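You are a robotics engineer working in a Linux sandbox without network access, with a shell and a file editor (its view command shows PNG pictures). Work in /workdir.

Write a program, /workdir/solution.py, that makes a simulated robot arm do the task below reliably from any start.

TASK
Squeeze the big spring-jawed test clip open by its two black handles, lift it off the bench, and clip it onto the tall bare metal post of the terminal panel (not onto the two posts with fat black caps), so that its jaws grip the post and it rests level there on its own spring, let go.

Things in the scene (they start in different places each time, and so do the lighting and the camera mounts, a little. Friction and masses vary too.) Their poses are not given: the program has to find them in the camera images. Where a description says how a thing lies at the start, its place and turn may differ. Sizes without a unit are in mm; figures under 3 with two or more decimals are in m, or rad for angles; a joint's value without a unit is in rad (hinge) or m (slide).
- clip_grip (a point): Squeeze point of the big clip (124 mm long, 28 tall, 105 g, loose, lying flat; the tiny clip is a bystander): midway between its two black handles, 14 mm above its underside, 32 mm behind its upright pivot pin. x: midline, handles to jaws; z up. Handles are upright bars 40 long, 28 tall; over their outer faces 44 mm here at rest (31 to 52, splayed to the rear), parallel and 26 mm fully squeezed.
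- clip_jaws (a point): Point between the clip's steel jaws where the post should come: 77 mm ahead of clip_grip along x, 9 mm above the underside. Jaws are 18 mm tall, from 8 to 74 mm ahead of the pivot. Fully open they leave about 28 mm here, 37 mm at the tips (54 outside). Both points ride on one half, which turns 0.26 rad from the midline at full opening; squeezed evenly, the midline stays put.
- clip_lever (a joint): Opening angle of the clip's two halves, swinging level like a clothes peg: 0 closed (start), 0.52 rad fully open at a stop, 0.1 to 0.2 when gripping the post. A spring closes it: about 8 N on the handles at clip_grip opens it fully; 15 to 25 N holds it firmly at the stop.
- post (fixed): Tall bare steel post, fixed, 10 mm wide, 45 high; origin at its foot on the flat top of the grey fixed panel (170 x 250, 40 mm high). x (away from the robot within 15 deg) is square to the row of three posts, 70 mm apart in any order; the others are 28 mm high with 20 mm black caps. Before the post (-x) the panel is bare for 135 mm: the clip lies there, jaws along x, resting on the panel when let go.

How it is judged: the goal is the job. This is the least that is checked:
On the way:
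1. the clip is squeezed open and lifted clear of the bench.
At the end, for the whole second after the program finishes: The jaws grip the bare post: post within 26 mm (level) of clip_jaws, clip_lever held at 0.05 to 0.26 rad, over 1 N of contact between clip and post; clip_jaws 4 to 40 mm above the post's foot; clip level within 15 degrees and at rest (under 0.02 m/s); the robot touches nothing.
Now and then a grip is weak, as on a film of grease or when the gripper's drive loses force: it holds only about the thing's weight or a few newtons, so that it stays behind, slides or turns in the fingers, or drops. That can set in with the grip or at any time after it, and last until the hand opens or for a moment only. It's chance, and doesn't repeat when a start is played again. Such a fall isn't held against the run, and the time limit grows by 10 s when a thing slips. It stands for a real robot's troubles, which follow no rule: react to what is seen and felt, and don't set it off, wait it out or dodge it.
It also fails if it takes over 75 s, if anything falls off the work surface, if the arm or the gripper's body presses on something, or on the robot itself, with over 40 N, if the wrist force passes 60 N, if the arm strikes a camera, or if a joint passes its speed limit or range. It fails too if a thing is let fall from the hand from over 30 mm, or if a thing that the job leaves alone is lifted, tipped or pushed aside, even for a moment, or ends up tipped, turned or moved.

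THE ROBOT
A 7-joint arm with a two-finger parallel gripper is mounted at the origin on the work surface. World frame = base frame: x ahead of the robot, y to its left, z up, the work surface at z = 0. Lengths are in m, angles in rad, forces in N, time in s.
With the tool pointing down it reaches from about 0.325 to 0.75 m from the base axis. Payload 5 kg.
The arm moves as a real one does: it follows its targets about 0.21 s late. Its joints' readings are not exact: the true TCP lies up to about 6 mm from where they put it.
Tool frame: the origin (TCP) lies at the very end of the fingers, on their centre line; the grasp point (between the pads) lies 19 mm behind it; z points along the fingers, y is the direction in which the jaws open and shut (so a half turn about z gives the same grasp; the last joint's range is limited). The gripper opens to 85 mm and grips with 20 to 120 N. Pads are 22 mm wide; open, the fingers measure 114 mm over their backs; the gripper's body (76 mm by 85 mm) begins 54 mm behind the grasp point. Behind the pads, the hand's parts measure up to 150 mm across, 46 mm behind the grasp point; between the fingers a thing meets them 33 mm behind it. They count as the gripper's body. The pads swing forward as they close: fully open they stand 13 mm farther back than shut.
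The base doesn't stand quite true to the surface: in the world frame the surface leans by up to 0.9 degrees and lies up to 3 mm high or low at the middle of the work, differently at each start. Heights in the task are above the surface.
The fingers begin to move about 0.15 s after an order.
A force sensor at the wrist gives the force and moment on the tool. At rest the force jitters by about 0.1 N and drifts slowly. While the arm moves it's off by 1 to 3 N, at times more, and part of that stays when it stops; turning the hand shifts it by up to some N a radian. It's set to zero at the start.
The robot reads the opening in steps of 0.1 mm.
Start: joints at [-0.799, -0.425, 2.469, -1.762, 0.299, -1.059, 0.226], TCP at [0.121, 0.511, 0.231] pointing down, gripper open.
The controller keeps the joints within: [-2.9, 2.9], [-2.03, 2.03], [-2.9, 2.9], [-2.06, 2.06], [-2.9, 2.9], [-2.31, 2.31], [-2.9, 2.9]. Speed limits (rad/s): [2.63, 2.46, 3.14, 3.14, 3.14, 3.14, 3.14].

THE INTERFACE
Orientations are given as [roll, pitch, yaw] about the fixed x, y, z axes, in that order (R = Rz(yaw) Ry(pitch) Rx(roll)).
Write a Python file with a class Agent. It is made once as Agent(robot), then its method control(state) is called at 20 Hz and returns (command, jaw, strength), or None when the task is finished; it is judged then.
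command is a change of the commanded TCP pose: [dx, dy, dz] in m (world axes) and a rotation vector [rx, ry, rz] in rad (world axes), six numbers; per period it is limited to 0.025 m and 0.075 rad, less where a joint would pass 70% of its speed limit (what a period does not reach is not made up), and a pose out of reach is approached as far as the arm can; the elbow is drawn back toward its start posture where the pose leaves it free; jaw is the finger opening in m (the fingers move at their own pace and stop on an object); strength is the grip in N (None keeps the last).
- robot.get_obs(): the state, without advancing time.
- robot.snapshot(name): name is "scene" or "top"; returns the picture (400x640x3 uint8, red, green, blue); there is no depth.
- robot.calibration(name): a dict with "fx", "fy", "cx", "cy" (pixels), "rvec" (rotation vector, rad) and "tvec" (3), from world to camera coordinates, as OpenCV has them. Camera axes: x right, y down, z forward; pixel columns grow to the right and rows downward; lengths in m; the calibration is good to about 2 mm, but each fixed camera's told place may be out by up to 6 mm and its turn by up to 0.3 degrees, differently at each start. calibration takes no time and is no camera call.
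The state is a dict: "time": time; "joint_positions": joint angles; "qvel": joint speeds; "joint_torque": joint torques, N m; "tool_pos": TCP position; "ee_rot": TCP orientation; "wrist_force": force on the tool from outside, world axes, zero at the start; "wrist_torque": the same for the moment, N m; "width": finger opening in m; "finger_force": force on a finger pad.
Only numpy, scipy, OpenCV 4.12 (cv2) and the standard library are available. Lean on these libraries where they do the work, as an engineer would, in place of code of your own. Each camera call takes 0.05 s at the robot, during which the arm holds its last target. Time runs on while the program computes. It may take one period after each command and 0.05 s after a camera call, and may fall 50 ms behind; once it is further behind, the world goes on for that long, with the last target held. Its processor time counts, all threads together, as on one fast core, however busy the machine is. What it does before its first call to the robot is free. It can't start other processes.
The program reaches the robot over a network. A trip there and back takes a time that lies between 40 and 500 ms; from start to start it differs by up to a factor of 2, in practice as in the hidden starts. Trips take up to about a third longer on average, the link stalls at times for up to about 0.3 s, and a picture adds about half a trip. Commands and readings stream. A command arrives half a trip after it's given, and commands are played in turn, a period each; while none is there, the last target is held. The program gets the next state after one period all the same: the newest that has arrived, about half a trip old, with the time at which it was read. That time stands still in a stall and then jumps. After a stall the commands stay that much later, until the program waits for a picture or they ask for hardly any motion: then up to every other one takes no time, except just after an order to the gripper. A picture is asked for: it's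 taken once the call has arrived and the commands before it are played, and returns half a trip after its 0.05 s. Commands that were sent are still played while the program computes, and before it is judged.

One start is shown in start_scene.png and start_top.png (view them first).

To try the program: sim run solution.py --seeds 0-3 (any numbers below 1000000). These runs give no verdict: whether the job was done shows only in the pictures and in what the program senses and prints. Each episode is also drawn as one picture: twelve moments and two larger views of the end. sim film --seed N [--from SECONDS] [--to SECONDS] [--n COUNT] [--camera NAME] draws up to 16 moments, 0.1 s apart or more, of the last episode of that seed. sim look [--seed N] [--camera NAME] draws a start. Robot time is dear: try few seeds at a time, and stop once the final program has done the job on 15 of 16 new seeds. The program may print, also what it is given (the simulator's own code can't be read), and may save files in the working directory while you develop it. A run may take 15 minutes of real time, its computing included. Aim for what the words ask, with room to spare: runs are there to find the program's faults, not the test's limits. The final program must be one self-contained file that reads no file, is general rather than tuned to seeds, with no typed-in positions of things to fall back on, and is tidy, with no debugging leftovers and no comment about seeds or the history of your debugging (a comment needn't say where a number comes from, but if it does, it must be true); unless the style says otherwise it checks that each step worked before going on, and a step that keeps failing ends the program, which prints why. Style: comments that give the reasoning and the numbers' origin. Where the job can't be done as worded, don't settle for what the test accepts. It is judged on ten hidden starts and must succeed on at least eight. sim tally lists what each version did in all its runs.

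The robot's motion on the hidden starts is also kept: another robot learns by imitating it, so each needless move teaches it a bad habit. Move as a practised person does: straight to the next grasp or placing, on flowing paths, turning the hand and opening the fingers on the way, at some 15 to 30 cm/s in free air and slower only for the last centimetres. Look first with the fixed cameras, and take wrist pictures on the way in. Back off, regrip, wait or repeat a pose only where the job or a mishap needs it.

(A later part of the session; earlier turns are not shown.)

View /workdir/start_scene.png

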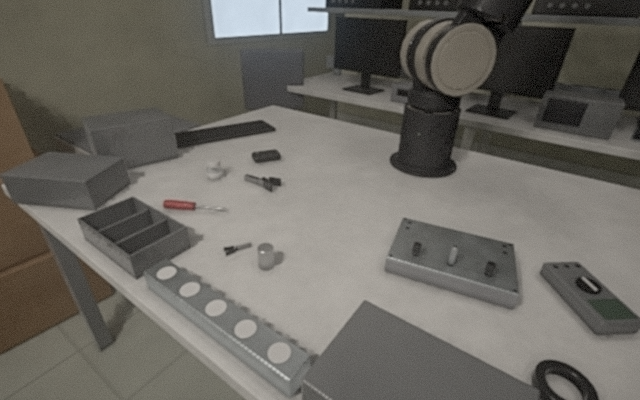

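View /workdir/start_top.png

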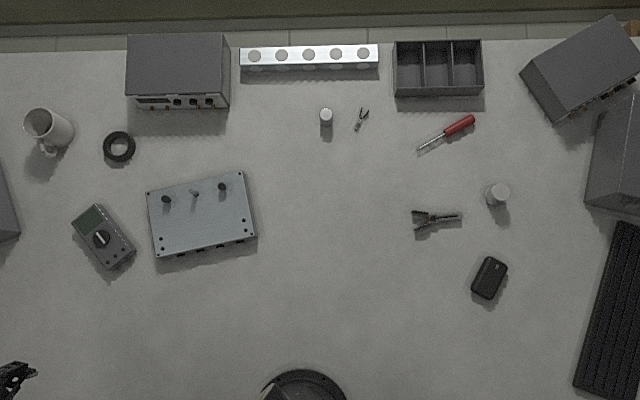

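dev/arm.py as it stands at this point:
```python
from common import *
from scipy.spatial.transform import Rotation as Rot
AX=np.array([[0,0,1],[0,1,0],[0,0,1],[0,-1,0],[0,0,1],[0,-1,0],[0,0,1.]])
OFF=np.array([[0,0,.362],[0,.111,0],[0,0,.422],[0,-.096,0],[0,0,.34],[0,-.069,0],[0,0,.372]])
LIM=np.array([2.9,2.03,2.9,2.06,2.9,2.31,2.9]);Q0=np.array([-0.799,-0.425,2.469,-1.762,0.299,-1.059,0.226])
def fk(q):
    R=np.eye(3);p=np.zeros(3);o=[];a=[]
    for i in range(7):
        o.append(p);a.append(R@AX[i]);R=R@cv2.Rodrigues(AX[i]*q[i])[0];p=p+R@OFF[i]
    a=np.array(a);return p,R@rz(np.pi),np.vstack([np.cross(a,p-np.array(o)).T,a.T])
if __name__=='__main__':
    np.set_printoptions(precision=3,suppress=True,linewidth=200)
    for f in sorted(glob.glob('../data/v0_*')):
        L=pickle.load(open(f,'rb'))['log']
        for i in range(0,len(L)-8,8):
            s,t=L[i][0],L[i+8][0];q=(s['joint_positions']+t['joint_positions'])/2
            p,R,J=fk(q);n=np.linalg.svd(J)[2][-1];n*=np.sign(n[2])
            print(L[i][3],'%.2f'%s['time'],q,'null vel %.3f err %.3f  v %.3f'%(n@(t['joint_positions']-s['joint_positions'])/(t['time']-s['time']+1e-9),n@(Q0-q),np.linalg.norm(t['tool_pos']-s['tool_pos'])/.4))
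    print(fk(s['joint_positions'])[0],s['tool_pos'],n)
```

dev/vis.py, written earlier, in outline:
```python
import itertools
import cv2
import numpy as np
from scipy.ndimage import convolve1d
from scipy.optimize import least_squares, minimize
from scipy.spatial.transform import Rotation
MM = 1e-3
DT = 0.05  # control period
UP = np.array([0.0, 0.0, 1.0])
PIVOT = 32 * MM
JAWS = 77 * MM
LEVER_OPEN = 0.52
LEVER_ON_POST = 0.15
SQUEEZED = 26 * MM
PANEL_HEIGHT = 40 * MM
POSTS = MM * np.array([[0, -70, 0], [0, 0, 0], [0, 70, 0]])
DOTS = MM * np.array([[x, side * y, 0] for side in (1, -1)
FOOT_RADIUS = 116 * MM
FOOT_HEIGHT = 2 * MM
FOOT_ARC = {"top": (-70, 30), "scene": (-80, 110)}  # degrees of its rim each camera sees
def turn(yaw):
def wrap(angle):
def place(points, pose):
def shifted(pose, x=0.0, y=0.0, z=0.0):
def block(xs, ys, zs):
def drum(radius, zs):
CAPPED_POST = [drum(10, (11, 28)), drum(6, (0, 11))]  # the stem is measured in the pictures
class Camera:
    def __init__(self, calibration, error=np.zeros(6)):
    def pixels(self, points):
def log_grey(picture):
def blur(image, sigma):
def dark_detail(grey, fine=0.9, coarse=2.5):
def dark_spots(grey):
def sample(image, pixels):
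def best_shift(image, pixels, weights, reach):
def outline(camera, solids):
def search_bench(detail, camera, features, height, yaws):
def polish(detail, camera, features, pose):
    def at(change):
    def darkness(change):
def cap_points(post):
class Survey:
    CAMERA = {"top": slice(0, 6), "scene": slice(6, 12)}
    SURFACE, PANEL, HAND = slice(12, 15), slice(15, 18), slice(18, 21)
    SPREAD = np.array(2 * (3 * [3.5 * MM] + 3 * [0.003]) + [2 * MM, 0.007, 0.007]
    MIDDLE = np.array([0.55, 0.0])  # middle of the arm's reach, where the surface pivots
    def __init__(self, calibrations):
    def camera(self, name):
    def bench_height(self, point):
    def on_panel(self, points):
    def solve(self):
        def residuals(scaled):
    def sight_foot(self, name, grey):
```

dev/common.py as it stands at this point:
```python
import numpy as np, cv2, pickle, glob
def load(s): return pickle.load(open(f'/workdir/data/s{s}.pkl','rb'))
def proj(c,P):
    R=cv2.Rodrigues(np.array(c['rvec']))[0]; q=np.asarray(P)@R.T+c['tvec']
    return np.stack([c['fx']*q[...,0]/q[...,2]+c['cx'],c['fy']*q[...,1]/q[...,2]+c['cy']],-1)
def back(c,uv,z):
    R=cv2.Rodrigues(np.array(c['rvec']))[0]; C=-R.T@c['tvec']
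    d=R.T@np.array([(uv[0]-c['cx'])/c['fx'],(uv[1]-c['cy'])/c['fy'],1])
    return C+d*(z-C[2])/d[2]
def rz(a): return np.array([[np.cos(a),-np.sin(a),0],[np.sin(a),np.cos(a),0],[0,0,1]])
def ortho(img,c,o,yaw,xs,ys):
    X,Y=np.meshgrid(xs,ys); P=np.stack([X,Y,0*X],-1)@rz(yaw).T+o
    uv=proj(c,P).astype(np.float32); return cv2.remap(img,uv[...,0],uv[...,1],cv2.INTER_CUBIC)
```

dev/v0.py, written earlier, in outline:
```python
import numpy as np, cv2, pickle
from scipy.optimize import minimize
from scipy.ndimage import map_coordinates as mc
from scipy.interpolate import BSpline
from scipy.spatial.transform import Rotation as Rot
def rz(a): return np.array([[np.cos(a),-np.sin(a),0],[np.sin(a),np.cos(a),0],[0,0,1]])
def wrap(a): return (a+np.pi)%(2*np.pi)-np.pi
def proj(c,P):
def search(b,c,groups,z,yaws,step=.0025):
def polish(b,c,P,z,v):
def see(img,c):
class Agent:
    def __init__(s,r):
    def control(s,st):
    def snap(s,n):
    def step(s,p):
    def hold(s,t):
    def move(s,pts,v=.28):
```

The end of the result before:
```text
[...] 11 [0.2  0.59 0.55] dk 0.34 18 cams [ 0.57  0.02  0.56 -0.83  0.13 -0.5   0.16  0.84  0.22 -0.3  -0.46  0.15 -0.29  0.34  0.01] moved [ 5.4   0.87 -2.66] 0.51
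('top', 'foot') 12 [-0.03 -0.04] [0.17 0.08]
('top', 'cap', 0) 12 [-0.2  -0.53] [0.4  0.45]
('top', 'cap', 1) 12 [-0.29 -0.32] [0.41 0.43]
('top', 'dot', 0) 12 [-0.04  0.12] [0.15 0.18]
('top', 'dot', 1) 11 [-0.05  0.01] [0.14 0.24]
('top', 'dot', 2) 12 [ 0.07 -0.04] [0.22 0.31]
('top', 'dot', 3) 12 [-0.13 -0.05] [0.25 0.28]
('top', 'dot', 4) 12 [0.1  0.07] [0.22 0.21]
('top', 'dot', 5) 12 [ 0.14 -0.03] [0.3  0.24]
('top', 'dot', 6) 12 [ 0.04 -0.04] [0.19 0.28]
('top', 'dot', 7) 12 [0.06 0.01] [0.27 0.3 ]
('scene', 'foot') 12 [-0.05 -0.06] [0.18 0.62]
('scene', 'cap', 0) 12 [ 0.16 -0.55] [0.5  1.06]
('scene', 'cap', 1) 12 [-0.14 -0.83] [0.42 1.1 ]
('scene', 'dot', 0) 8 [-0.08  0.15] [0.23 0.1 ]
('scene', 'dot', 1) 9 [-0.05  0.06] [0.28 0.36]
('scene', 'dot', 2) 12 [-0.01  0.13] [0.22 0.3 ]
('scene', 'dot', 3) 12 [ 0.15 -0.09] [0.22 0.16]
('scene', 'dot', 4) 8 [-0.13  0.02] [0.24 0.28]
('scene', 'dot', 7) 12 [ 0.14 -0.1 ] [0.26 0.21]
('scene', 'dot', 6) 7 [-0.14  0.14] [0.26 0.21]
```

```bash
cd /workdir/dev; cat > emu.py <<'E'
from arm import *
np.set_printoptions(precision=2,suppress=True,linewidth=200)
wrap=lambda a:(a+np.pi)%(2*np.pi)-np.pi
def follow(q,path):
    worst=0;q=q.copy()
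    for p in path:
        for it in range(2):
            P,R,J=fk(q);e=np.r_[p[:3]-P,cv2.Rodrigues(rz(p[3])@np.diag([1,-1,-1.])@R.T)[0].ravel()]
            free=np.ones(7,bool);dq=np.zeros(7)
            for _ in range(4):
                Jf=J[:,free];dq[free]=Jf.T@np.linalg.solve(Jf@Jf.T+1e-4*np.eye(6),e-J[:,~free]@dq[~free])
                bad=free&(abs(q+dq)>LIM)
                if not bad.any():break
                dq[bad]=np.clip(q+dq,-LIM,LIM)[bad]-q[bad];free&=~bad
            q+=dq
        P,R,J=fk(q);worst=max(worst,np.linalg.norm(p[:3]-P))
    return q,worst
def reach(g):
    a=np.array([.121,.511,.231,1.339]);t=np.linspace(0,1,40)[:,None]
    pol=lambda p:np.r_[np.hypot(*p[:2]),np.arctan2(p[1],p[0]),p[2:]]
    A=pol(a)*(1-t)+t*pol(np.r_[g[:2],.11,g[3]]);P=np.c_[A[:,0]*np.cos(A[:,1]),A[:,0]*np.sin(A[:,1]),A[:,2:]]
    return np.vstack([P,np.linspace(P[-1],g,5)])
if __name__=='__main__':
  for xy in [(.38,-.14),(.40,-.25),(.42,-.38),(.5,-.25),(.64,-.15),(.62,-.38)]:
    az=np.arctan2(xy[1],xy[0]);print(xy)
    for rel in(-3.5,-3.2,-2.9,-2.6,0,2.3,2.6,2.9,3.2):
        g=np.r_[xy,.012,az+rel];q,w=follow(Q0,reach(g));o=''
        for pl in [(.44,.3,.26),(.44,0,-.26),(.64,0,0)]:
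            up=np.r_[g[:2],.11,g[3]];q2,w2=follow(q,np.vstack([np.linspace(g,up,5),np.linspace(up,[*pl[:2],.155,pl[2]],30)]));o+=' | q7 %.2f q1 %.2f e%.0f'%(q2[6],q2[0],w2*1e3)
        print('  rel',rel,q,'err %.0f'%(w*1e3),o)
  for pl in [(.44,.3),(.44,0),(.64,0),(.62,.2)]:
    for xy in [(.40,-.2),(.6,-.35)]:
      az=np.arctan2(xy[1],xy[0]);g=np.r_[xy,.012,az];q,w=follow(Q0,reach(g));o=''
      for rel in (-3.2,-2.9,-2.6,2.6,2.9,3.2):
        up=np.r_[g[:2],.11,g[3]];q2,w2=follow(q,np.vstack([np.linspace(g,up,5),np.linspace(up,[*pl,.155,np.arctan2(pl[1],pl[0])+rel],30)]));o+=' | %.1f q7 %.2f e%.0f'%(rel,q2[6],w2*1e3)
      print(pl,xy,o)
E
python3 emu.py
```

```text
(0.38, -0.14)
  rel -3.5 [-2.52 -2.03  1.35 -2.06  1.89 -1.97  2.53] err 24  | q7 -0.30 q1 -1.94 e24 | q7 -0.69 q1 -2.42 e24 | q7 -0.27 q1 -2.74 e24
  rel -3.2 [-2.52 -2.03  1.35 -2.06  1.89 -1.97  2.23] err 24  | q7 -0.30 q1 -1.94 e24 | q7 -0.69 q1 -2.42 e24 | q7 -0.29 q1 -2.72 e24
  rel -2.9 [-2.52 -2.03  1.35 -2.06  1.89 -1.97  1.93] err 24  | q7 -0.31 q1 -1.93 e24 | q7 -0.69 q1 -2.42 e24 | q7 -0.32 q1 -2.69 e24
  rel -2.6 [-2.52 -2.03  1.35 -2.06  1.89 -1.97  1.63] err 24  | q7 -0.31 q1 -1.93 e24 | q7 -0.69 q1 -2.42 e24 | q7 -0.34 q1 -2.67 e24
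  rel 0 [-2.52 -2.03  1.35 -2.06  1.89 -1.97 -0.97] err 24  | q7 -0.35 q1 -1.87 e24 | q7 -0.69 q1 -2.40 e24 | q7 -0.43 q1 -2.54 e24
  rel 2.3 [-2.46 -0.99  2.38 -2.06  1.22 -0.67 -2.9 ] err 164  | q7 -0.38 q1 -1.80 e40 | q7 -0.71 q1 -2.26 e40 | q7 -0.45 q1 -2.36 e40
  rel 2.6 [-2.55 -0.85  2.61 -2.06  0.94 -0.51 -2.9 ] err 164  | q7 -0.39 q1 -1.79 e49 | q7 -0.71 q1 -2.24 e49 | q7 -0.43 q1 -2.33 e49
  rel 2.9 [-2.64 -0.77  2.79 -2.06  0.64 -0.44 -2.9 ] err 164  | q7 -0.40 q1 -1.76 e58 | q7 -0.71 q1 -2.21 e58 | q7 -0.41 q1 -2.32 e58
  rel 3.2 [-2.68 -0.69  2.9  -2.06  0.37 -0.46 -2.9 ] err 164  | q7 -0.40 q1 -1.74 e66 | q7 -0.71 q1 -2.20 e66 | q7 -0.40 q1 -2.31 e66
(0.4, -0.25)
  rel -3.5 [-2.63 -1.33  2.02 -1.97  1.5  -1.07  2.67] err 0  | q7 -0.33 q1 -1.55 e0 | q7 -0.15 q1 -1.89 e0 | q7 0.14 q1 -2.44 e0
  rel -3.2 [-2.64 -1.28  2.06 -1.97  1.47 -1.01  2.39] err 0  | q7 -0.34 q1 -1.56 e0 | q7 -0.16 q1 -1.89 e0 | q7 0.13 q1 -2.44 e0
  rel -2.9 [-2.64 -1.23  2.11 -1.97  1.43 -0.96  2.12] err 0  | q7 -0.35 q1 -1.56 e0 | q7 -0.17 q1 -1.89 e0 | q7 0.13 q1 -2.43 e0
  rel -2.6 [-2.65 -1.18  2.16 -1.98  1.38 -0.9   1.86] err 0  | q7 -0.36 q1 -1.57 e0 | q7 -0.18 q1 -1.89 e0 | q7 0.13 q1 -2.43 e0
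  rel 0 [-2.8  -0.82  2.66 -2.03  0.79 -0.49 -0.17] err 0  | q7 -0.39 q1 -1.62 e0 | q7 -0.35 q1 -1.92 e0 | q7 0.05 q1 -2.39 e0
  rel 2.3 [-2.9  -0.72  2.9  -2.06  0.4  -0.41 -2.05] err 10  | q7 -0.40 q1 -1.66 e9 | q7 -0.51 q1 -1.98 e9 | q7 -0.27 q1 -2.30 e9
  rel 2.6 [-2.9  -0.72  2.9  -2.06  0.4  -0.41 -2.35] err 10  | q7 -0.40 q1 -1.66 e9 | q7 -0.53 q1 -1.99 e9 | q7 -0.30 q1 -2.30 e9
  rel 2.9 [-2.9  -0.72  2.9  -2.06  0.4  -0.41 -2.65] err 10  | q7 -0.40 q1 -1.67 e9 | q7 -0.55 q1 -1.99 e9 | q7 -0.33 q1 -2.30 e9
  rel 3.2 [-2.9  -0.69  2.9  -2.06  0.35 -0.44 -2.9 ] err 15  | q7 -0.40 q1 -1.67 e17 | q7 -0.56 q1 -2.00 e15 | q7 -0.29 q1 -2.30 e15
(0.42, -0.38)
  rel -3.5 [-2.9  -1.33  2.06 -1.65  1.36 -1.06  2.86] err 24  | q7 0.03 q1 -1.49 e27 | q7 -0.15 q1 -1.89 e27 | q7 -0.01 q1 -2.37 e27
  rel -3.2 [-2.9  -1.46  1.89 -1.64  1.52 -1.23  2.49] err 24  | q7 0.00 q1 -1.49 e26 | q7 -0.15 q1 -1.89 e26 | q7 0.22 q1 -2.49 e26
  rel -2.9 [-2.9  -1.46  1.89 -1.64  1.52 -1.23  2.19] err 24  | q7 -0.03 q1 -1.49 e26 | q7 -0.16 q1 -1.89 e26 | q7 0.16 q1 -2.45 e26
  rel -2.6 [-2.9  -1.46  1.89 -1.64  1.52 -1.23  1.89] err 24  | q7 -0.05 q1 -1.49 e26 | q7 -0.16 q1 -1.89 e26 | q7 0.10 q1 -2.42 e26
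  rel 0 [-2.9  -1.53  1.82 -1.64  1.58 -1.3  -0.73] err 23  | q7 -0.24 q1 -1.51 e23 | q7 -0.45 q1 -1.95 e23 | q7 -0.32 q1 -2.30 e23
  rel 2.3 [-2.9  -1.36  2.01 -1.67  1.38 -1.12 -2.9 ] err 12  | q7 -0.38 q1 -1.59 e12 | q7 -0.63 q1 -2.06 e12 | q7 -0.44 q1 -2.34 e12
  rel 2.6 [-2.9  -1.06  2.35 -1.73  1.   -0.81 -2.9 ] err 35  | q7 -0.34 q1 -1.56 e35 | q7 -0.59 q1 -2.02 e35 | q7 -0.41 q1 -2.32 e35
  rel 2.9 [-2.9  -0.88  2.56 -1.81  0.7  -0.67 -2.9 ] err 61  | q7 -0.34 q1 -1.56 e61 | q7 -0.54 q1 -1.99 e61 | q7 -0.37 q1 -2.31 e61
  rel 3.2 [-2.9  -0.71  2.9  -2.06  0.28 -0.4  -2.67] err 117  | q7 0.71 q1 -1.80 e420 | q7 -0.34 q1 -1.92 e117 | q7 -0.19 q1 -2.31 e117
(0.5, -0.25)
  rel -3.5 [-2.65 -1.44  1.93 -1.67  1.47 -1.2   2.84] err 0  | q7 0.23 q1 -1.53 e0 | q7 -0.15 q1 -1.89 e0 | q7 0.01 q1 -2.37 e0
  rel -3.2 [-2.65 -1.35  2.03 -1.67  1.37 -1.1   2.58] err 0  | q7 0.36 q1 -1.57 e0 | q7 -0.15 q1 -1.89 e0 | q7 0.11 q1 -2.42 e0
  rel -2.9 [-2.65 -1.31  2.08 -1.68  1.33 -1.06  2.3 ] err 0  | q7 0.36 q1 -1.57 e0 | q7 -0.15 q1 -1.89 e0 | q7 0.10 q1 -2.42 e0
  rel -2.6 [-2.66 -1.27  2.12 -1.68  1.29 -1.01  2.03] err 0  | q7 0.35 q1 -1.57 e0 | q7 -0.15 q1 -1.89 e0 | q7 0.10 q1 -2.42 e0
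  rel 0 [-2.79 -0.95  2.59 -1.72  0.74 -0.69 -0.14] err 0  | q7 0.26 q1 -1.53 e0 | q7 -0.15 q1 -1.89 e0 | q7 0.03 q1 -2.38 e0
  rel 2.3 [-2.9  -0.85  2.83 -1.75  0.41 -0.61 -2.14] err 0  | q7 -0.04 q1 -1.49 e0 | q7 -0.26 q1 -1.90 e0 | q7 -0.18 q1 -2.31 e0
  rel 2.6 [-2.9  -0.81  2.9  -1.8   0.31 -0.57 -2.33] err 14  | q7 -0.07 q1 -1.49 e14 | q7 -0.30 q1 -1.91 e14 | q7 -0.21 q1 -2.31 e14
  rel 2.9 [-2.9  -0.81  2.9  -1.8   0.31 -0.57 -2.63] err 14  | q7 -0.13 q1 -1.49 e14 | q7 -0.36 q1 -1.92 e14 | q7 -0.25 q1 -2.30 e14
  rel 3.2 [-2.9  -0.8   2.9  -1.78  0.29 -0.6  -2.9 ] err 15  | q7 -0.12 q1 -1.49 e15 | q7 -0.35 q1 -1.92 e15 | q7 -0.25 q1 -2.30 e15
(0.64, -0.15)
  rel -3.5 [-2.52 -1.63  1.68 -1.3   1.64 -1.42  2.9 ] err 97  | q7 -0.19 q1 -1.50 e190 | q7 -0.39 q1 -1.93 e190 | q7 -0.36 q1 -2.30 e190
  rel -3.2 [-2.57 -1.42  2.03 -1.28  1.27 -1.19  2.81] err 0  | q7 0.36 q1 -1.57 e0 | q7 -0.15 q1 -1.89 e0 | q7 0.07 q1 -2.40 e0
  rel -2.9 [-2.57 -1.39  2.07 -1.28  1.23 -1.16  2.53] err 0  | q7 0.36 q1 -1.57 e0 | q7 -0.15 q1 -1.89 e0 | q7 0.07 q1 -2.40 e0
  rel -2.6 [-2.58 -1.36  2.11 -1.29  1.18 -1.13  2.25] err 0  | q7 0.35 q1 -1.57 e0 | q7 -0.15 q1 -1.89 e0 | q7 0.07 q1 -2.40 e0
  rel 0 [-2.67 -1.11  2.57 -1.33  0.67 -0.9  -0.05] err 0  | q7 0.26 q1 -1.54 e0 | q7 -0.15 q1 -1.89 e0 | q7 0.01 q1 -2.37 e0
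  rel 2.3 [-2.81 -0.99  2.9  -1.35  0.27 -0.83 -2.06] err 0  | q7 0.06 q1 -1.49 e0 | q7 -0.16 q1 -1.89 e0 | q7 -0.13 q1 -2.32 e0
  rel 2.6 [-2.81 -0.99  2.9  -1.35  0.27 -0.83 -2.36] err 0  | q7 -0.01 q1 -1.49 e0 | q7 -0.24 q1 -1.90 e0 | q7 -0.17 q1 -2.31 e0
  rel 2.9 [-2.81 -0.99  2.9  -1.35  0.27 -0.83 -2.66] err 0  | q7 -0.08 q1 -1.49 e0 | q7 -0.31 q1 -1.91 e0 | q7 -0.22 q1 -2.30 e0
  rel 3.2 [-2.78 -0.98  2.9  -1.36  0.25 -0.83 -2.9 ] err 18  | q7 -0.09 q1 -1.49 e18 | q7 -0.33 q1 -1.92 e18 | q7 -0.23 q1 -2.30 e18
(0.62, -0.38)
  rel -3.5 [-2.9  -2.03  1.05 -1.    2.22 -1.86  2.9 ] err 228  | q7 -0.12 q1 -1.49 e239 | q7 -0.15 q1 -1.89 e239 | q7 0.01 q1 -2.37 e239
  rel -3.2 [-2.9  -1.53  1.89 -1.11  1.38 -1.3   2.9 ] err 49  | q7 0.55 q1 -1.67 e51 | q7 -0.15 q1 -1.89 e61 | q7 0.21 q1 -2.49 e61
  rel -2.9 [-2.9  -1.29  2.46 -1.05  0.83 -1.01  2.62] err 331  | q7 0.20 q1 -1.52 e341 | q7 -0.15 q1 -1.89 e341 | q7 0.17 q1 -2.46 e341
  rel -2.6 [-2.9  -1.02  2.9  -1.11  0.36 -0.74  2.49] err 283  | q7 0.09 q1 -1.50 e235 | q7 -0.15 q1 -1.89 e235 | q7 -0.13 q1 -2.32 e235
  rel 0 [-2.9  -1.48  1.94 -1.17  1.34 -1.25 -0.33] err 255  | q7 -0.09 q1 -1.49 e232 | q7 -0.40 q1 -1.93 e232 | q7 -0.39 q1 -2.31 e232
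  rel 2.3 [-2.9  -1.62  1.67 -0.96  1.65 -1.37 -2.77] err 246  | q7 -0.37 q1 -1.58 e242 | q7 -0.62 q1 -2.05 e242 | q7 -0.45 q1 -2.35 e242
  rel 2.6 [-2.9  -0.92  2.9  -1.53  0.21 -0.71 -2.12] err 145  | q7 0.12 q1 -1.50 e145 | q7 -0.18 q1 -1.89 e145 | q7 -0.16 q1 -2.32 e145
  rel 2.9 [-2.9  -0.92  2.9  -1.53  0.21 -0.71 -2.42] err 145  | q7 -0.08 q1 -1.49 e145 | q7 -0.33 q1 -1.92 e145 | q7 -0.24 q1 -2.30 e145
  rel 3.2 [-2.9  -1.05  2.7  -1.31  0.42 -0.88 -2.9 ] err 120  | q7 -0.29 q1 -1.53 e104 | q7 -0.59 q1 -2.02 e104 | q7 -0.42 q1 -2.32 e104
(0.44, 0.3) (0.4, -0.2)  | -3.2 q7 2.46 e0 | -2.9 q7 2.16 e0 | -2.6 q7 1.86 e0 | 2.6 q7 -2.90 e0 | 2.9 q7 -2.90 e0 | 3.2 q7 -2.90 e0
(0.44, 0.3) (0.6, -0.35)  | -3.2 q7 2.52 e53 | -2.9 q7 2.24 e53 | -2.6 q7 1.96 e53 | 2.6 q7 -2.19 e53 | 2.9 q7 -2.49 e53 | 3.2 q7 -2.79 e53
(0.44, 0) (0.4, -0.2)  | -3.2 q7 2.29 e0 | -2.9 q7 2.01 e0 | -2.6 q7 1.72 e0 | 2.6 q7 -2.90 e5 | 2.9 q7 -2.90 e18 | 3.2 q7 -2.90 e25
(0.44, 0) (0.6, -0.35)  | -3.2 q7 2.30 e53 | -2.9 q7 2.01 e53 | -2.6 q7 1.72 e53 | 2.6 q7 -2.90 e53 | 2.9 q7 -2.90 e53 | 3.2 q7 -2.90 e53
(0.64, 0) (0.4, -0.2)  | -3.2 q7 2.75 e0 | -2.9 q7 2.46 e0 | -2.6 q7 2.16 e0 | 2.6 q7 -2.44 e0 | 2.9 q7 -2.68 e0 | 3.2 q7 -2.90 e0
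(0.64, 0) (0.6, -0.35)  | -3.2 q7 2.75 e53 | -2.9 q7 2.45 e53 | -2.6 q7 2.15 e53 | 2.6 q7 -2.70 e53 | 2.9 q7 -2.90 e53 | 3.2 q7 -2.90 e53
(0.62, 0.2) (0.4, -0.2)  | -3.2 q7 2.78 e0 | -2.9 q7 2.48 e0 | -2.6 q7 2.19 e0 | 2.6 q7 -2.43 e0 | 2.9 q7 -2.68 e0 | 3.2 q7 -2.90 e0
(0.62, 0.2) (0.6, -0.35)  | -3.2 q7 2.79 e53 | -2.9 q7 2.50 e53 | -2.6 q7 2.21 e53 | 2.6 q7 -2.41 e53 | 2.9 q7 -2.66 e53 | 3.2 q7 -2.90 e53
```

```bash
cd /workdir; cat > dev/ext.py <<'E'
import numpy as np,pickle
from scipy.ndimage import convolve1d
from scipy.spatial.transform import Rotation as Rot
class Agent:
    def __init__(s,r): s.r=r;s.g=s.run();s.log=[]
    def control(s,st):
        s.st=st;c=next(s.g,None);s.log.append((st,s.pose.copy(),None if c is None else c[0],s.tag))
        if c is None or st['time']>72: pickle.dump(s.log,open('/workdir/data/ext.pkl','wb'));return None
        return c
    def go(s,g):
        pol=lambda p:np.r_[np.hypot(*p[:2]),np.arctan2(p[1],p[0]),p[2:]]
        a,b=pol(s.pose),pol(g);n=int(max(abs(a[1]-b[1])*(a[0]+b[0])/2/.3,abs(a[3]-b[3])/1.3)/.05)+2
        A=np.linspace(a,b,n);P=np.c_[A[:,0]*np.cos(A[:,1]),A[:,0]*np.sin(A[:,1]),A[:,2:]]
        w=np.hanning(13);P=convolve1d(np.pad(P,((5,5),(0,0)),'edge'),w/w.sum(),axis=0,mode='nearest')
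        for p in P:
            d=p-s.pose;s.pose=p;yield np.r_[d[:3],0,0,d[3]],.078,20
        for _ in range(18): yield np.zeros(6),.078,20
        R=Rot.from_euler('xyz',s.st['ee_rot']);e=(Rot.from_euler('xyz',[np.pi,0,g[3]])*R.inv()).as_rotvec();dp=g[:3]-s.st['tool_pos']
        print(s.tag,'t%.1f'%s.st['time'],np.round(dp*1e3,1),e.round(3),s.st['joint_positions'].round(2))
        if np.linalg.norm(dp)>.003 or np.linalg.norm(e)>.02:
            for _ in range(10): yield np.r_[dp,e]/10,.078,20
            for _ in range(16): yield np.zeros(6),.078,20
            R=Rot.from_euler('xyz',s.st['ee_rot']);e=(Rot.from_euler('xyz',[np.pi,0,g[3]])*R.inv()).as_rotvec();dp=g[:3]-s.st['tool_pos']
            print('   fix',np.round(dp*1e3,1),e.round(3),s.st['joint_positions'].round(2))
    def run(s):
        s.pose=h=np.r_[s.st['tool_pos'],s.st['ee_rot'][2]]
        for x,y,rel in[(.6,-.37,-1),(.42,-.37,2.6),(.39,-.15,2.6),(.64,-.15,-3.4),(.56,-.37,2.8),(.5,-.25,3.1),(.5,-.37,-3.4)]:
            s.tag=(x,y,rel);yield from s.go(np.r_[x,y,.1,np.arctan2(y,x)+rel]);s.tag='home';yield from s.go(h)
E
sim run dev/ext.py --seeds 1
```

```text
seed 1: ran (73.68 s)
  peaks (forces smoothed over 0.04 s; joint_speed as a share of its limit): {'wrist_N': 2.31, 'joint_speed': 0.66}
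  printed:
    (0.6, -0.37, -1) t5.2 [  8.2 -29.    0.6] [ 0.014 -0.    -0.022] [-2.9  -1.3   2.01 -1.14  1.12 -1.3   0.75]
       fix [ 10.4 -22.3  -1. ] [0.024 0.012 0.   ] [-2.9  -1.29  2.   -1.16  1.12 -1.28  0.75]
    home t11.8 [ 10.  -22.   -0.2] [-0.026 -0.004  0.002] [-0.84 -0.43  2.55 -1.72  0.27 -1.04  0.28]
       fix [ 0.6 -0.4 -0.2] [-0.001 -0.    -0.002] [-0.82 -0.41  2.51 -1.76  0.27 -1.06  0.26]
    (0.42, -0.37, 2.6) t18.4 [-0.1 -2.1 -2.1] [0.001 0.003 0.007] [-2.9  -0.95  2.23 -1.69  0.9  -0.97 -2.89]
       fix [ 0.5 -2.   0.6] [ 0.004 -0.005 -0.   ] [-2.9  -0.96  2.23 -1.69  0.9  -0.96 -2.89]
    home t24.8 [ 0.1 -1.9  0.5] [ 0.001 -0.007 -0.009] [-0.69 -0.69  2.06 -1.7   0.67 -1.16 -0.17]
    (0.39, -0.15, 2.6) t29.0 [-30.6  -2.3  -5.9] [ 0.005 -0.029  0.001] [-2.32 -0.78  2.21 -2.06  0.88 -0.81 -2.89]
       fix [-27.7   7.9  -4.6] [-0.011 -0.025  0.006] [-2.37 -0.75  2.25 -2.06  0.86 -0.79 -2.89]
    home t34.5 [-25.6  10.   -3.7] [-0.027 -0.01   0.001] [-0.72 -0.82  1.88 -1.71  0.85 -1.24 -0.39]
       fix [ 1.1 -2.1 -0.9] [-0.003  0.    -0.001] [-0.68 -0.68  2.07 -1.71  0.65 -1.15 -0.14]
    (0.64, -0.15, -3.4) t41.1 [ 4.8 -6.1 -4.5] [-0.006  0.011 -0.03 ] [-2.63 -1.62  1.43 -1.23  1.67 -1.68  2.9 ]
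       fix [11.   5.2  3.8] [ 0.001  0.004 -0.006] [-2.63 -1.63  1.44 -1.24  1.67 -1.67  2.9 ]
    home t47.6 [10.3  4.8  4.3] [ 0.004  0.001 -0.006] [-0.81 -0.39  2.55 -1.79  0.25 -1.04  0.3 ]
       fix [ 0.2  0.1 -0.2] [-0.001 -0.001  0.   ] [-0.83 -0.41  2.52 -1.76  0.27 -1.06  0.26]
    (0.56, -0.37, 2.8) t54.3 [  4.1 -23.   -1.1] [ 0.025 -0.005  0.015] [-2.9  -1.08  2.29 -1.32  0.81 -1.1  -2.89]
       fix [  1.3 -22.8  -5.9] [0.026 0.004 0.008] [-2.9  -1.07  2.3  -1.32  0.8  -1.09 -2.89]
    home t60.9 [  0.9 -22.7  -5.8] [ 0.02  -0.018 -0.001] [-0.77 -0.68  2.17 -1.6   0.61 -1.21 -0.07]
       fix [ 0.8 -0.5  0.2] [0.001 0.001 0.001] [-0.71 -0.54  2.24 -1.74  0.47 -1.09  0.04]
    (0.5, -0.25, 3.1) t66.9 [ 0.1 -0.9 -0.3] [-0.001  0.001  0.   ] [-2.87 -0.66  2.81 -1.74  0.29 -0.78 -2.84]
    home t71.7 [ 0.1 -0.1 -0.1] [-0.    -0.     0.002] [-0.69 -0.61  2.15 -1.73  0.56 -1.11 -0.05]
seed 1 drawn, picture: /workdir/pics/film_16_1.png
1 run
```

```bash
cd /workdir; mkdir -p looks; (for s in $(seq 20 99); do f=$(sim look --seed $s --camera top | awk '{print $2}'); mv $f looks/t$s.png; done) ; cd dev; cat > emu2.py <<'E'
from arm import *
np.set_printoptions(precision=2,suppress=True,linewidth=200)
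L=pickle.load(open('../data/ext.pkl','rb'))
def step(q,c,K,lam,k,W,mode,wr=1.):
    P,R,J=fk(q);Pt=P+c[:3];Rt=cv2.Rodrigues(np.array(c[3:]))[0]@R;q=q.copy()
    for it in range(K):
        if it:P,R,J=fk(q)
        e=np.r_[Pt-P,cv2.Rodrigues(Rt@R.T)[0].ravel()]
        Jp=J.T@np.linalg.inv(J@J.T+lam*np.eye(6));dq=Jp@e
        if it==0:
            n=np.linalg.svd(J)[2][-1];z=n*(n@(W*(Q0-q)))*k
            if mode and ((abs(q)>LIM-mode)&(z*q>0)).any(): z*=0
            dq+=z
        q=np.clip(q+dq,-LIM,LIM)
    return q
ends=[i for i in range(len(L)-1) if L[i][3]!=L[i+1][3]]
def run(*a):
    q=L[0][0]['joint_positions'];o=[]
    for i,l in enumerate(L[:ends[-1]+1]):
        q=step(q,l[2],*a)
        if i in ends:o.append(q-l[0]['joint_positions'])
    return np.array(o)
if __name__=='__main__':
  for K in(2,6):
    for k in(0,.025,.05):
      for W in(np.ones(7),np.r_[0,1,1,1,1,1,0]):
        for mode in(0,.2):
            o=run(K,1e-4,k,W,mode);print(K,k,W[0],mode,np.abs(o).max(1))
  for l in L[:260:8]:
    q=l[0]['joint_positions'];print(l[3],q)
E
python3 emu2.py
```

```bash
cd /workdir/dev; cat > t2.py <<'E'
from vis import *
from common import load
from v0 import LINES
np.set_printoptions(precision=3,suppress=True,linewidth=200)
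C=[load(s)['top_cal'] for s in range(12)];c=dict(C[0]);c['rvec']=np.mean([k['rvec'] for k in C],0);c['tvec']=np.mean([k['tvec'] for k in C],0)
F=np.array([np.linspace(l[0],l[-1],8) for l in LINES])+[.032,0,0];out=[]
for s in range(20,100):
    g=log_grey(cv2.imread(f'../looks/t{s}.png')[...,::-1]);cam=Camera(c)
    a=np.radians(np.linspace(-50,30,40));rim=cam.pixels(.116*np.c_[np.cos(a),np.sin(a),0*a]);o=np.gradient(rim,axis=0)@[[0,1],[-1,0]];o/=np.linalg.norm(o,axis=1)[:,None]
    sh,_=best_shift(blur(np.exp(g),.7),np.vstack([rim+o,rim-o]),np.repeat([1.,-1],40),25);cam.middle=cam.middle+sh
    det=dark_detail(g);p,dk=polish(det,cam,F,search_bench(det,cam,F,0,np.arange(-np.pi,np.pi,.08)))
    q,dd=polish(det,cam,DOTS[:,None],search_bench(det,cam,DOTS[:,None],.04,np.arange(-.32,.33,.02)))
    bg=cv2.medianBlur(np.exp(g).astype(np.uint8),21);cc=np.sort([1-(np.exp(sample(g,u))/sample(bg,u)).mean() for u in [cam.pixels(place(cap_points(k),q)) for k in POSTS]])
    print(s,p[[0,1,3]],dk,q[[0,1,3]],dd.min().round(2),cc);out.append(np.r_[p,q])
np.save('../data/dist.npy',out);print(np.min(out,0),np.max(out,0))
E
python3 t2.py
```

```text
2 0 1.0 0 [0.3  0.45 0.72 0.66 0.88 1.65 1.88 2.46 0.73 1.09 0.45 1.61]
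2 0 1.0 0.2 [0.3  0.45 0.72 0.66 0.88 1.65 1.88 2.46 0.73 1.09 0.45 1.61]
2 0 0 0 [0.3  0.45 0.72 0.66 0.88 1.65 1.88 2.46 0.73 1.09 0.45 1.61]
2 0 0 0.2 [0.3  0.45 0.72 0.66 0.88 1.65 1.88 2.46 0.73 1.09 0.45 1.61]
2 0.025 1.0 0 [0.43 0.51 0.78 0.7  1.01 1.6  1.77 1.13 2.37 2.42 2.2  2.54]
2 0.025 1.0 0.2 [0.34 0.46 0.73 0.68 0.91 1.59 1.87 2.42 0.76 1.08 0.27 1.62]
2 0.025 0 0 [0.67 0.71 0.57 0.63 0.68 1.6  1.76 1.08 2.11 1.52 1.11 1.48]
2 0.025 0 0.2 [0.44 0.51 0.57 0.5  0.77 1.61 1.84 1.74 1.   1.03 0.55 1.58]
2 0.05 1.0 0 [0.44 0.51 0.81 0.72 1.03 1.6  1.8  1.25 2.73 2.24 2.65 2.27]
2 0.05 1.0 0.2 [0.35 0.47 0.73 0.68 0.91 1.62 1.87 2.48 0.72 1.09 0.25 1.63]
2 0.05 0 0 [0.72 0.77 0.51 0.69 0.58 1.6  1.81 1.1  2.83 2.13 2.8  2.17]
2 0.05 0 0.2 [0.5  0.54 0.51 0.54 0.55 1.58 1.82 1.73 0.95 1.05 1.54 1.55]
6 0 1.0 0 [0.26 0.44 0.63 0.52 0.76 1.54 1.88 2.66 0.74 1.07 0.35 1.63]
6 0 1.0 0.2 [0.26 0.44 0.63 0.52 0.76 1.54 1.88 2.66 0.74 1.07 0.35 1.63]
6 0 0 0 [0.26 0.44 0.63 0.52 0.76 1.54 1.88 2.66 0.74 1.07 0.35 1.63]
6 0 0 0.2 [0.26 0.44 0.63 0.52 0.76 1.54 1.88 2.66 0.74 1.07 0.35 1.63]
6 0.025 1.0 0 [0.41 0.5  0.73 0.68 0.93 1.61 1.85 1.35 2.18 2.75 2.25 3.76]
6 0.025 1.0 0.2 [0.3  0.44 0.66 0.58 0.88 1.65 1.9  2.62 0.74 1.05 0.31 1.63]
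6 0.025 0 0 [0.62 0.67 0.57 0.59 0.66 1.59 1.85 1.05 3.13 2.06 5.63 2.49]
6 0.025 0 0.2 [0.38 0.47 0.55 0.48 0.76 1.64 1.88 2.51 0.75 1.05 0.3  1.63]
6 0.05 1.0 0 [0.43 0.51 0.74 0.68 0.96 1.61 1.83 1.28 2.41 1.77 4.75 2.31]
6 0.05 1.0 0.2 [0.31 0.45 0.67 0.59 0.88 1.61 1.89 2.67 0.71 1.06 0.29 1.63]
6 0.05 0 0 [0.7  0.74 0.51 0.66 0.56 1.59 1.83 1.28 2.87 1.81 5.25 2.34]
6 0.05 0 0.2 [0.43 0.5  0.51 0.53 0.53 1.32 1.9  2.63 0.8  1.07 0.29 1.63]
(0.6, -0.37, -1) [-0.8  -0.42  2.47 -1.76  0.3  -1.06  0.23]
(0.6, -0.37, -1) [-0.8  -0.42  2.47 -1.76  0.3  -1.06  0.23]
(0.6, -0.37, -1) [-0.82 -0.43  2.47 -1.76  0.31 -1.06  0.23]
(0.6, -0.37, -1) [-1.   -0.51  2.45 -1.71  0.37 -1.06  0.25]
(0.6, -0.37, -1) [-1.26 -0.6   2.44 -1.64  0.43 -1.06  0.3 ]
(0.6, -0.37, -1) [-1.48 -0.68  2.44 -1.58  0.48 -1.06  0.36]
(0.6, -0.37, -1) [-1.7  -0.74  2.44 -1.52  0.52 -1.07  0.43]
(0.6, -0.37, -1) [-1.95 -0.81  2.45 -1.45  0.55 -1.08  0.52]
(0.6, -0.37, -1) [-2.18 -0.87  2.46 -1.38  0.57 -1.09  0.61]
(0.6, -0.37, -1) [-2.41 -0.93  2.47 -1.3   0.59 -1.11  0.72]
(0.6, -0.37, -1) [-2.64 -0.99  2.48 -1.22  0.6  -1.12  0.83]
(0.6, -0.37, -1) [-2.85 -1.07  2.42 -1.13  0.69 -1.16  0.89]
(0.6, -0.37, -1) [-2.9  -1.32  2.02 -1.13  1.1  -1.3   0.76]
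(0.6, -0.37, -1) [-2.9  -1.29  2.01 -1.14  1.12 -1.3   0.75]
(0.6, -0.37, -1) [-2.9  -1.3   2.01 -1.14  1.12 -1.3   0.75]
(0.6, -0.37, -1) [-2.9  -1.3   2.   -1.15  1.13 -1.3   0.75]
(0.6, -0.37, -1) [-2.9  -1.3   2.   -1.16  1.12 -1.28  0.75]
home [-2.9  -1.29  2.   -1.16  1.12 -1.28  0.75]
home [-2.9  -1.29  2.   -1.16  1.12 -1.28  0.75]
home [-2.81 -1.28  2.   -1.2   1.12 -1.28  0.7 ]
home [-2.58 -1.21  2.04 -1.26  1.06 -1.24  0.61]
home [-2.36 -1.1   2.13 -1.34  0.94 -1.18  0.56]
home [-2.16 -1.    2.21 -1.4   0.83 -1.13  0.52]
home [-1.94 -0.9   2.29 -1.46  0.72 -1.09  0.48]
home [-1.74 -0.8   2.35 -1.52  0.62 -1.06  0.44]
home [-1.52 -0.71  2.41 -1.57  0.52 -1.04  0.41]
home [-1.33 -0.63  2.46 -1.62  0.44 -1.03  0.38]
home [-1.14 -0.55  2.5  -1.66  0.37 -1.03  0.34]
home [-0.93 -0.46  2.55 -1.7   0.29 -1.04  0.3 ]
home [-0.85 -0.43  2.56 -1.72  0.27 -1.04  0.29]
home [-0.84 -0.43  2.55 -1.72  0.27 -1.04  0.28]
home [-0.84 -0.43  2.54 -1.72  0.28 -1.05  0.27]
home [-0.83 -0.42  2.53 -1.75  0.28 -1.05  0.26]
```

```text
20 [ 0.36  -0.233 -1.621] [0.234 0.2   0.261] [0.63  0.009 0.016] 0.36 [0.206 0.598 0.601]
21 [ 0.593 -0.414  1.422] [0.327 0.476 0.317] [ 0.596  0.231 -0.181] -0.01 [0.395 0.549 0.56 ]
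22 [ 0.544 -0.132  2.873] [0.419 0.486 0.611] [0.604 0.12  0.091] 0.26 [0.445 0.741 0.748]
23 [ 0.431 -0.142 -0.446] [0.382 0.48  0.453] [ 0.694  0.022 -0.213] 0.17 [0.308 0.674 0.729]
24 [ 0.569 -0.295  1.492] [0.416 0.448 0.37 ] [ 0.561  0.176 -0.016] 0.5 [0.353 0.679 0.75 ]
25 [ 0.504 -0.337  1.216] [0.191 0.256 0.358] [ 0.694 -0.02  -0.033] 0.11 [0.269 0.501 0.537]
26 [ 0.489 -0.225  1.596] [0.238 0.29  0.285] [0.561 0.083 0.09 ] 0.31 [0.16  0.508 0.526]
27 [ 0.496 -0.231  1.956] [0.325 0.504 0.591] [ 0.534  0.089 -0.102] 0.43 [0.257 0.613 0.618]
28 [ 0.627 -0.266 -2.738] [0.484 0.375 0.54 ] [ 0.619  0.087 -0.235] 0.21 [0.239 0.631 0.68 ]
29 [ 0.637 -0.08   3.098] [0.454 0.541 0.531] [ 0.693  0.116 -0.085] 0.24 [0.494 0.727 0.756]
30 [ 0.553 -0.209 -1.671] [0.382 0.394 0.632] [0.603 0.034 0.078] 0.36 [0.258 0.527 0.54 ]
31 [ 0.391 -0.376  1.54 ] [0.29  0.354 0.653] [ 0.636  0.088 -0.036] 0.39 [0.187 0.552 0.58 ]
32 [ 0.589 -0.21  -0.722] [0.458 0.444 0.536] [ 0.685  0.083 -0.06 ] 0.28 [0.289 0.643 0.697]
33 [ 0.552 -0.206 -2.258] [0.305 0.306 0.397] [ 0.602  0.029 -0.139] 0.14 [0.307 0.557 0.582]
34 [ 0.53  -0.125 -2.156] [0.28  0.169 0.293] [0.609 0.07  0.059] 0.14 [0.219 0.519 0.536]
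35 [ 0.513 -0.431  2.322] [0.344 0.267 0.273] [0.594 0.051 0.248] 0.11 [0.205 0.377 0.411]
36 [ 0.521 -0.31   2.606] [0.309 0.391 0.307] [ 0.704  0.049 -0.059] 0.09 [0.42  0.631 0.64 ]
37 [ 0.468 -0.201 -1.793] [0.416 0.54  0.388] [0.608 0.077 0.127] 0.39 [0.375 0.63  0.647]
38 [ 0.408 -0.227  0.927] [0.239 0.318 0.336] [0.512 0.158 0.054] 0.28 [0.239 0.509 0.522]
39 [ 0.405 -0.226  1.12 ] [0.391 0.386 0.625] [ 0.575  0.154 -0.08 ] 0.36 [0.295 0.658 0.659]
40 [ 0.473 -0.261 -1.608] [0.285 0.395 0.299] [ 0.536  0.242 -0.2  ] 0.21 [0.282 0.587 0.593]
41 [ 0.598 -0.262 -1.866] [0.269 0.227 0.242] [0.602 0.125 0.168] 0.12 [0.313 0.622 0.63 ]
42 [ 0.369 -0.264  0.777] [0.153 0.248 0.253] [0.696 0.164 0.071] 0.11 [0.213 0.497 0.517]
43 [ 0.356 -0.264  0.666] [0.397 0.412 0.438] [0.657 0.143 0.162] 0.2 [0.276 0.558 0.598]
44 [ 0.548 -0.367  2.064] [0.373 0.533 0.538] [0.572 0.167 0.268] 0.51 [0.435 0.662 0.713]
45 [ 0.588 -0.291 -3.146] [0.411 0.345 0.426] [0.588 0.087 0.161] 0.26 [0.286 0.567 0.578]
46 [ 0.423 -0.297 -0.434] [0.443 0.469 0.378] [0.551 0.124 0.079] 0.45 [0.282 0.642 0.65 ]
47 [ 0.514 -0.232  1.114] [0.399 0.424 0.522] [ 0.646  0.166 -0.164] -0.0 [0.518 0.737 0.795]
48 [ 0.633 -0.149 -2.243] [0.395 0.418 0.305] [0.534 0.06  0.08 ] 0.25 [0.302 0.616 0.679]
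49 [ 0.609 -0.193 -0.458] [0.341 0.17  0.368] [0.6   0.038 0.088] 0.32 [0.364 0.605 0.654]
50 [ 0.464 -0.255  1.644] [0.542 0.512 0.524] [0.645 0.103 0.244] 0.07 [0.28  0.514 0.555]
51 [ 0.423 -0.262 -2.976] [0.435 0.287 0.491] [ 0.639  0.031 -0.152] 0.34 [0.228 0.518 0.548]
52 [ 0.436 -0.362  1.889] [0.545 0.511 0.69 ] [ 0.628  0.056 -0.233] 0.29 [0.339 0.639 0.641]
53 [ 0.435 -0.124  0.907] [0.463 0.471 0.532] [0.652 0.286 0.245] 0.05 [0.305 0.577 0.622]
54 [ 0.362 -0.295 -0.72 ] [0.262 0.302 0.313] [0.683 0.073 0.05 ] 0.31 [0.183 0.519 0.52 ]
55 [ 0.39  -0.311  0.982] [0.395 0.325 0.342] [ 0.638  0.062 -0.141] 0.26 [0.127 0.581 0.598]
56 [ 0.489 -0.279  0.582] [0.381 0.307 0.384] [0.6   0.149 0.148] 0.2 [0.118 0.575 0.575]
57 [ 0.606 -0.171 -1.743] [0.337 0.371 0.183] [ 0.578  0.038 -0.063] 0.48 [0.24  0.617 0.632]
58 [ 0.442 -0.142  1.851] [0.24  0.264 0.3  ] [ 0.515  0.208 -0.156] 0.23 [0.188 0.448 0.467]
59 [ 0.529 -0.324 -0.686] [0.394 0.215 0.527] [ 0.633  0.187 -0.195] -0.01 [0.052 0.392 0.413]
60 [ 0.638 -0.221 -2.988] [0.316 0.242 0.32 ] [ 0.509 -0.03   0.228] 0.15 [0.311 0.549 0.569]
61 [ 0.554 -0.292 -3.062] [0.535 0.475 0.47 ] [0.693 0.254 0.102] 0.17 [0.468 0.65  0.675]
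62 [ 0.461 -0.195 -1.867] [0.229 0.422 0.481] [ 0.636  0.051 -0.089] 0.43 [0.191 0.614 0.626]
63 [ 0.561 -0.343 -1.161] [0.314 0.223 0.206] [0.546 0.248 0.026] 0.02 [0.406 0.514 0.541]
64 [ 0.625 -0.223  1.168] [0.257 0.33  0.238] [ 0.659  0.222 -0.06 ] 0.19 [0.128 0.501 0.514]
65 [ 0.46  -0.215 -2.838] [0.493 0.311 0.599] [ 0.49   0.195 -0.154] 0.32 [0.244 0.552 0.636]
66 [ 0.431 -0.21   0.532] [0.561 0.396 0.5  ] [0.531 0.25  0.064] 0.41 [0.246 0.59  0.595]
67 [ 0.492 -0.301 -2.576] [0.319 0.343 0.333] [ 0.632  0.158 -0.105] 0.23 [0.19  0.591 0.593]
68 [ 0.542 -0.309 -0.511] [0.243 0.286 0.422] [0.675 0.199 0.104] 0.36 [0.182 0.591 0.634]
69 [ 0.522 -0.275 -1.775] [0.297 0.217 0.469] [0.536 0.137 0.122] 0.21 [0.245 0.479 0.492]
70 [ 0.349 -0.371  0.43 ] [0.264 0.303 0.385] [0.513 0.214 0.228] 0.28 [0.131 0.513 0.521]
71 [ 0.546 -0.268  2.092] [0.158 0.202 0.127] [0.506 0.12  0.077] 0.18 [0.415 0.508 0.591]
72 [ 0.579 -0.178 -2.152] [0.319 0.256 0.207] [ 0.532  0.112 -0.209] 0.18 [0.403 0.536 0.541]
73 [ 0.38  -0.234 -0.984] [0.357 0.407 0.708] [0.658 0.01  0.24 ] 0.07 [0.232 0.59  0.631]
74 [ 0.57  -0.208  2.981] [0.407 0.377 0.517] [0.712 0.116 0.083] 0.09 [0.513 0.672 0.705]
75 [ 0.659 -0.128  2.985] [0.558 0.554 0.743] [0.564 0.144 0.122] 0.21 [0.303 0.596 0.615]
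76 [ 0.578 -0.39   1.083] [0.541 0.474 0.305] [0.528 0.127 0.114] -0.05 [0.352 0.601 0.607]
77 [ 0.648 -0.165 -1.561] [0.388 0.36  0.438] [ 0.553  0.177 -0.097] 0.21 [0.326 0.658 0.709]
78 [ 0.521 -0.316  1.416] [0.339 0.401 0.366] [0.581 0.171 0.184] 0.09 [0.418 0.619 0.721]
79 [ 0.435 -0.343  0.554] [0.125 0.275 0.212] [ 0.671 -0.069 -0.242] 0.17 [0.254 0.357 0.564]
80 [ 0.451 -0.279  1.879] [0.356 0.526 0.586] [ 0.616 -0.033  0.034] 0.21 [0.326 0.636 0.662]
81 [ 0.404 -0.207  1.427] [0.303 0.213 0.276] [0.531 0.219 0.088] 0.22 [0.225 0.519 0.538]
82 [ 0.452 -0.237  0.989] [0.378 0.393 0.599] [0.652 0.172 0.224] 0.44 [0.251 0.598 0.62 ]
83 [ 0.492 -0.192  0.228] [0.291 0.237 0.309] [ 0.63   0.154 -0.069] 0.32 [0.168 0.482 0.503]
84 [ 0.465 -0.36   0.345] [0.295 0.458 0.641] [0.516 0.146 0.188] 0.21 [0.293 0.534 0.641]
85 [ 0.629 -0.173  2.643] [0.298 0.337 0.358] [0.629 0.072 0.013] 0.17 [0.325 0.56  0.564]
86 [ 0.503 -0.346 -2.97 ] [0.215 0.144 0.185] [ 0.521 -0.025 -0.056] 0.22 [0.229 0.429 0.448]
87 [ 0.449 -0.145 -1.18 ] [0.558 0.52  0.442] [ 0.612  0.169 -0.002] 0.3 [0.197 0.588 0.617]
88 [ 0.446 -0.117  0.271] [0.462 0.414 0.617] [0.599 0.129 0.091] 0.31 [0.383 0.625 0.645]
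89 [ 0.525 -0.364  1.916] [0.307 0.521 0.638] [ 0.517  0.19  -0.255] 0.17 [0.324 0.672 0.74 ]
90 [ 0.583 -0.272  2.723] [0.297 0.287 0.31 ] [ 0.544  0.221 -0.02 ] 0.26 [0.12  0.408 0.435]
91 [ 0.523 -0.405  0.389] [0.321 0.196 0.42 ] [ 0.558  0.244 -0.087] 0.2 [0.204 0.582 0.612]
92 [ 0.573 -0.28   0.738] [0.251 0.305 0.258] [ 0.605  0.091 -0.064] 0.2 [0.4   0.638 0.669]
93 [ 0.507 -0.074 -1.958] [0.341 0.264 0.289] [ 0.664  0.083 -0.042] 0.08 [0.344 0.624 0.644]
94 [ 0.429 -0.415  1.67 ] [0.466 0.514 0.487] [ 0.614  0.189 -0.253] 0.06 [0.194 0.529 0.535]
95 [ 0.573 -0.39   1.187] [0.41  0.281 0.221] [ 0.656  0.209 -0.085] -0.02 [0.281 0.542 0.546]
96 [ 0.463 -0.323 -2.259] [0.259 0.312 0.242] [ 0.671  0.061 -0.005] 0.39 [0.222 0.547 0.579]
97 [ 0.575 -0.132  2.   ] [0.307 0.318 0.231] [0.527 0.236 0.261] 0.01 [0.241 0.473 0.554]
98 [ 0.556 -0.211 -2.332] [0.297 0.281 0.406] [ 0.569  0.247 -0.128] 0.25 [0.247 0.481 0.525]
99 [ 0.521 -0.215 -0.236] [0.471 0.553 0.492] [0.514 0.118 0.225] 0.4 [0.296 0.581 0.639]
[ 0.349 -0.431  0.    -3.146  0.49  -0.069  0.04  -0.255] [ 0.659 -0.074  0.     3.098  0.712  0.286  0.04   0.268]
```

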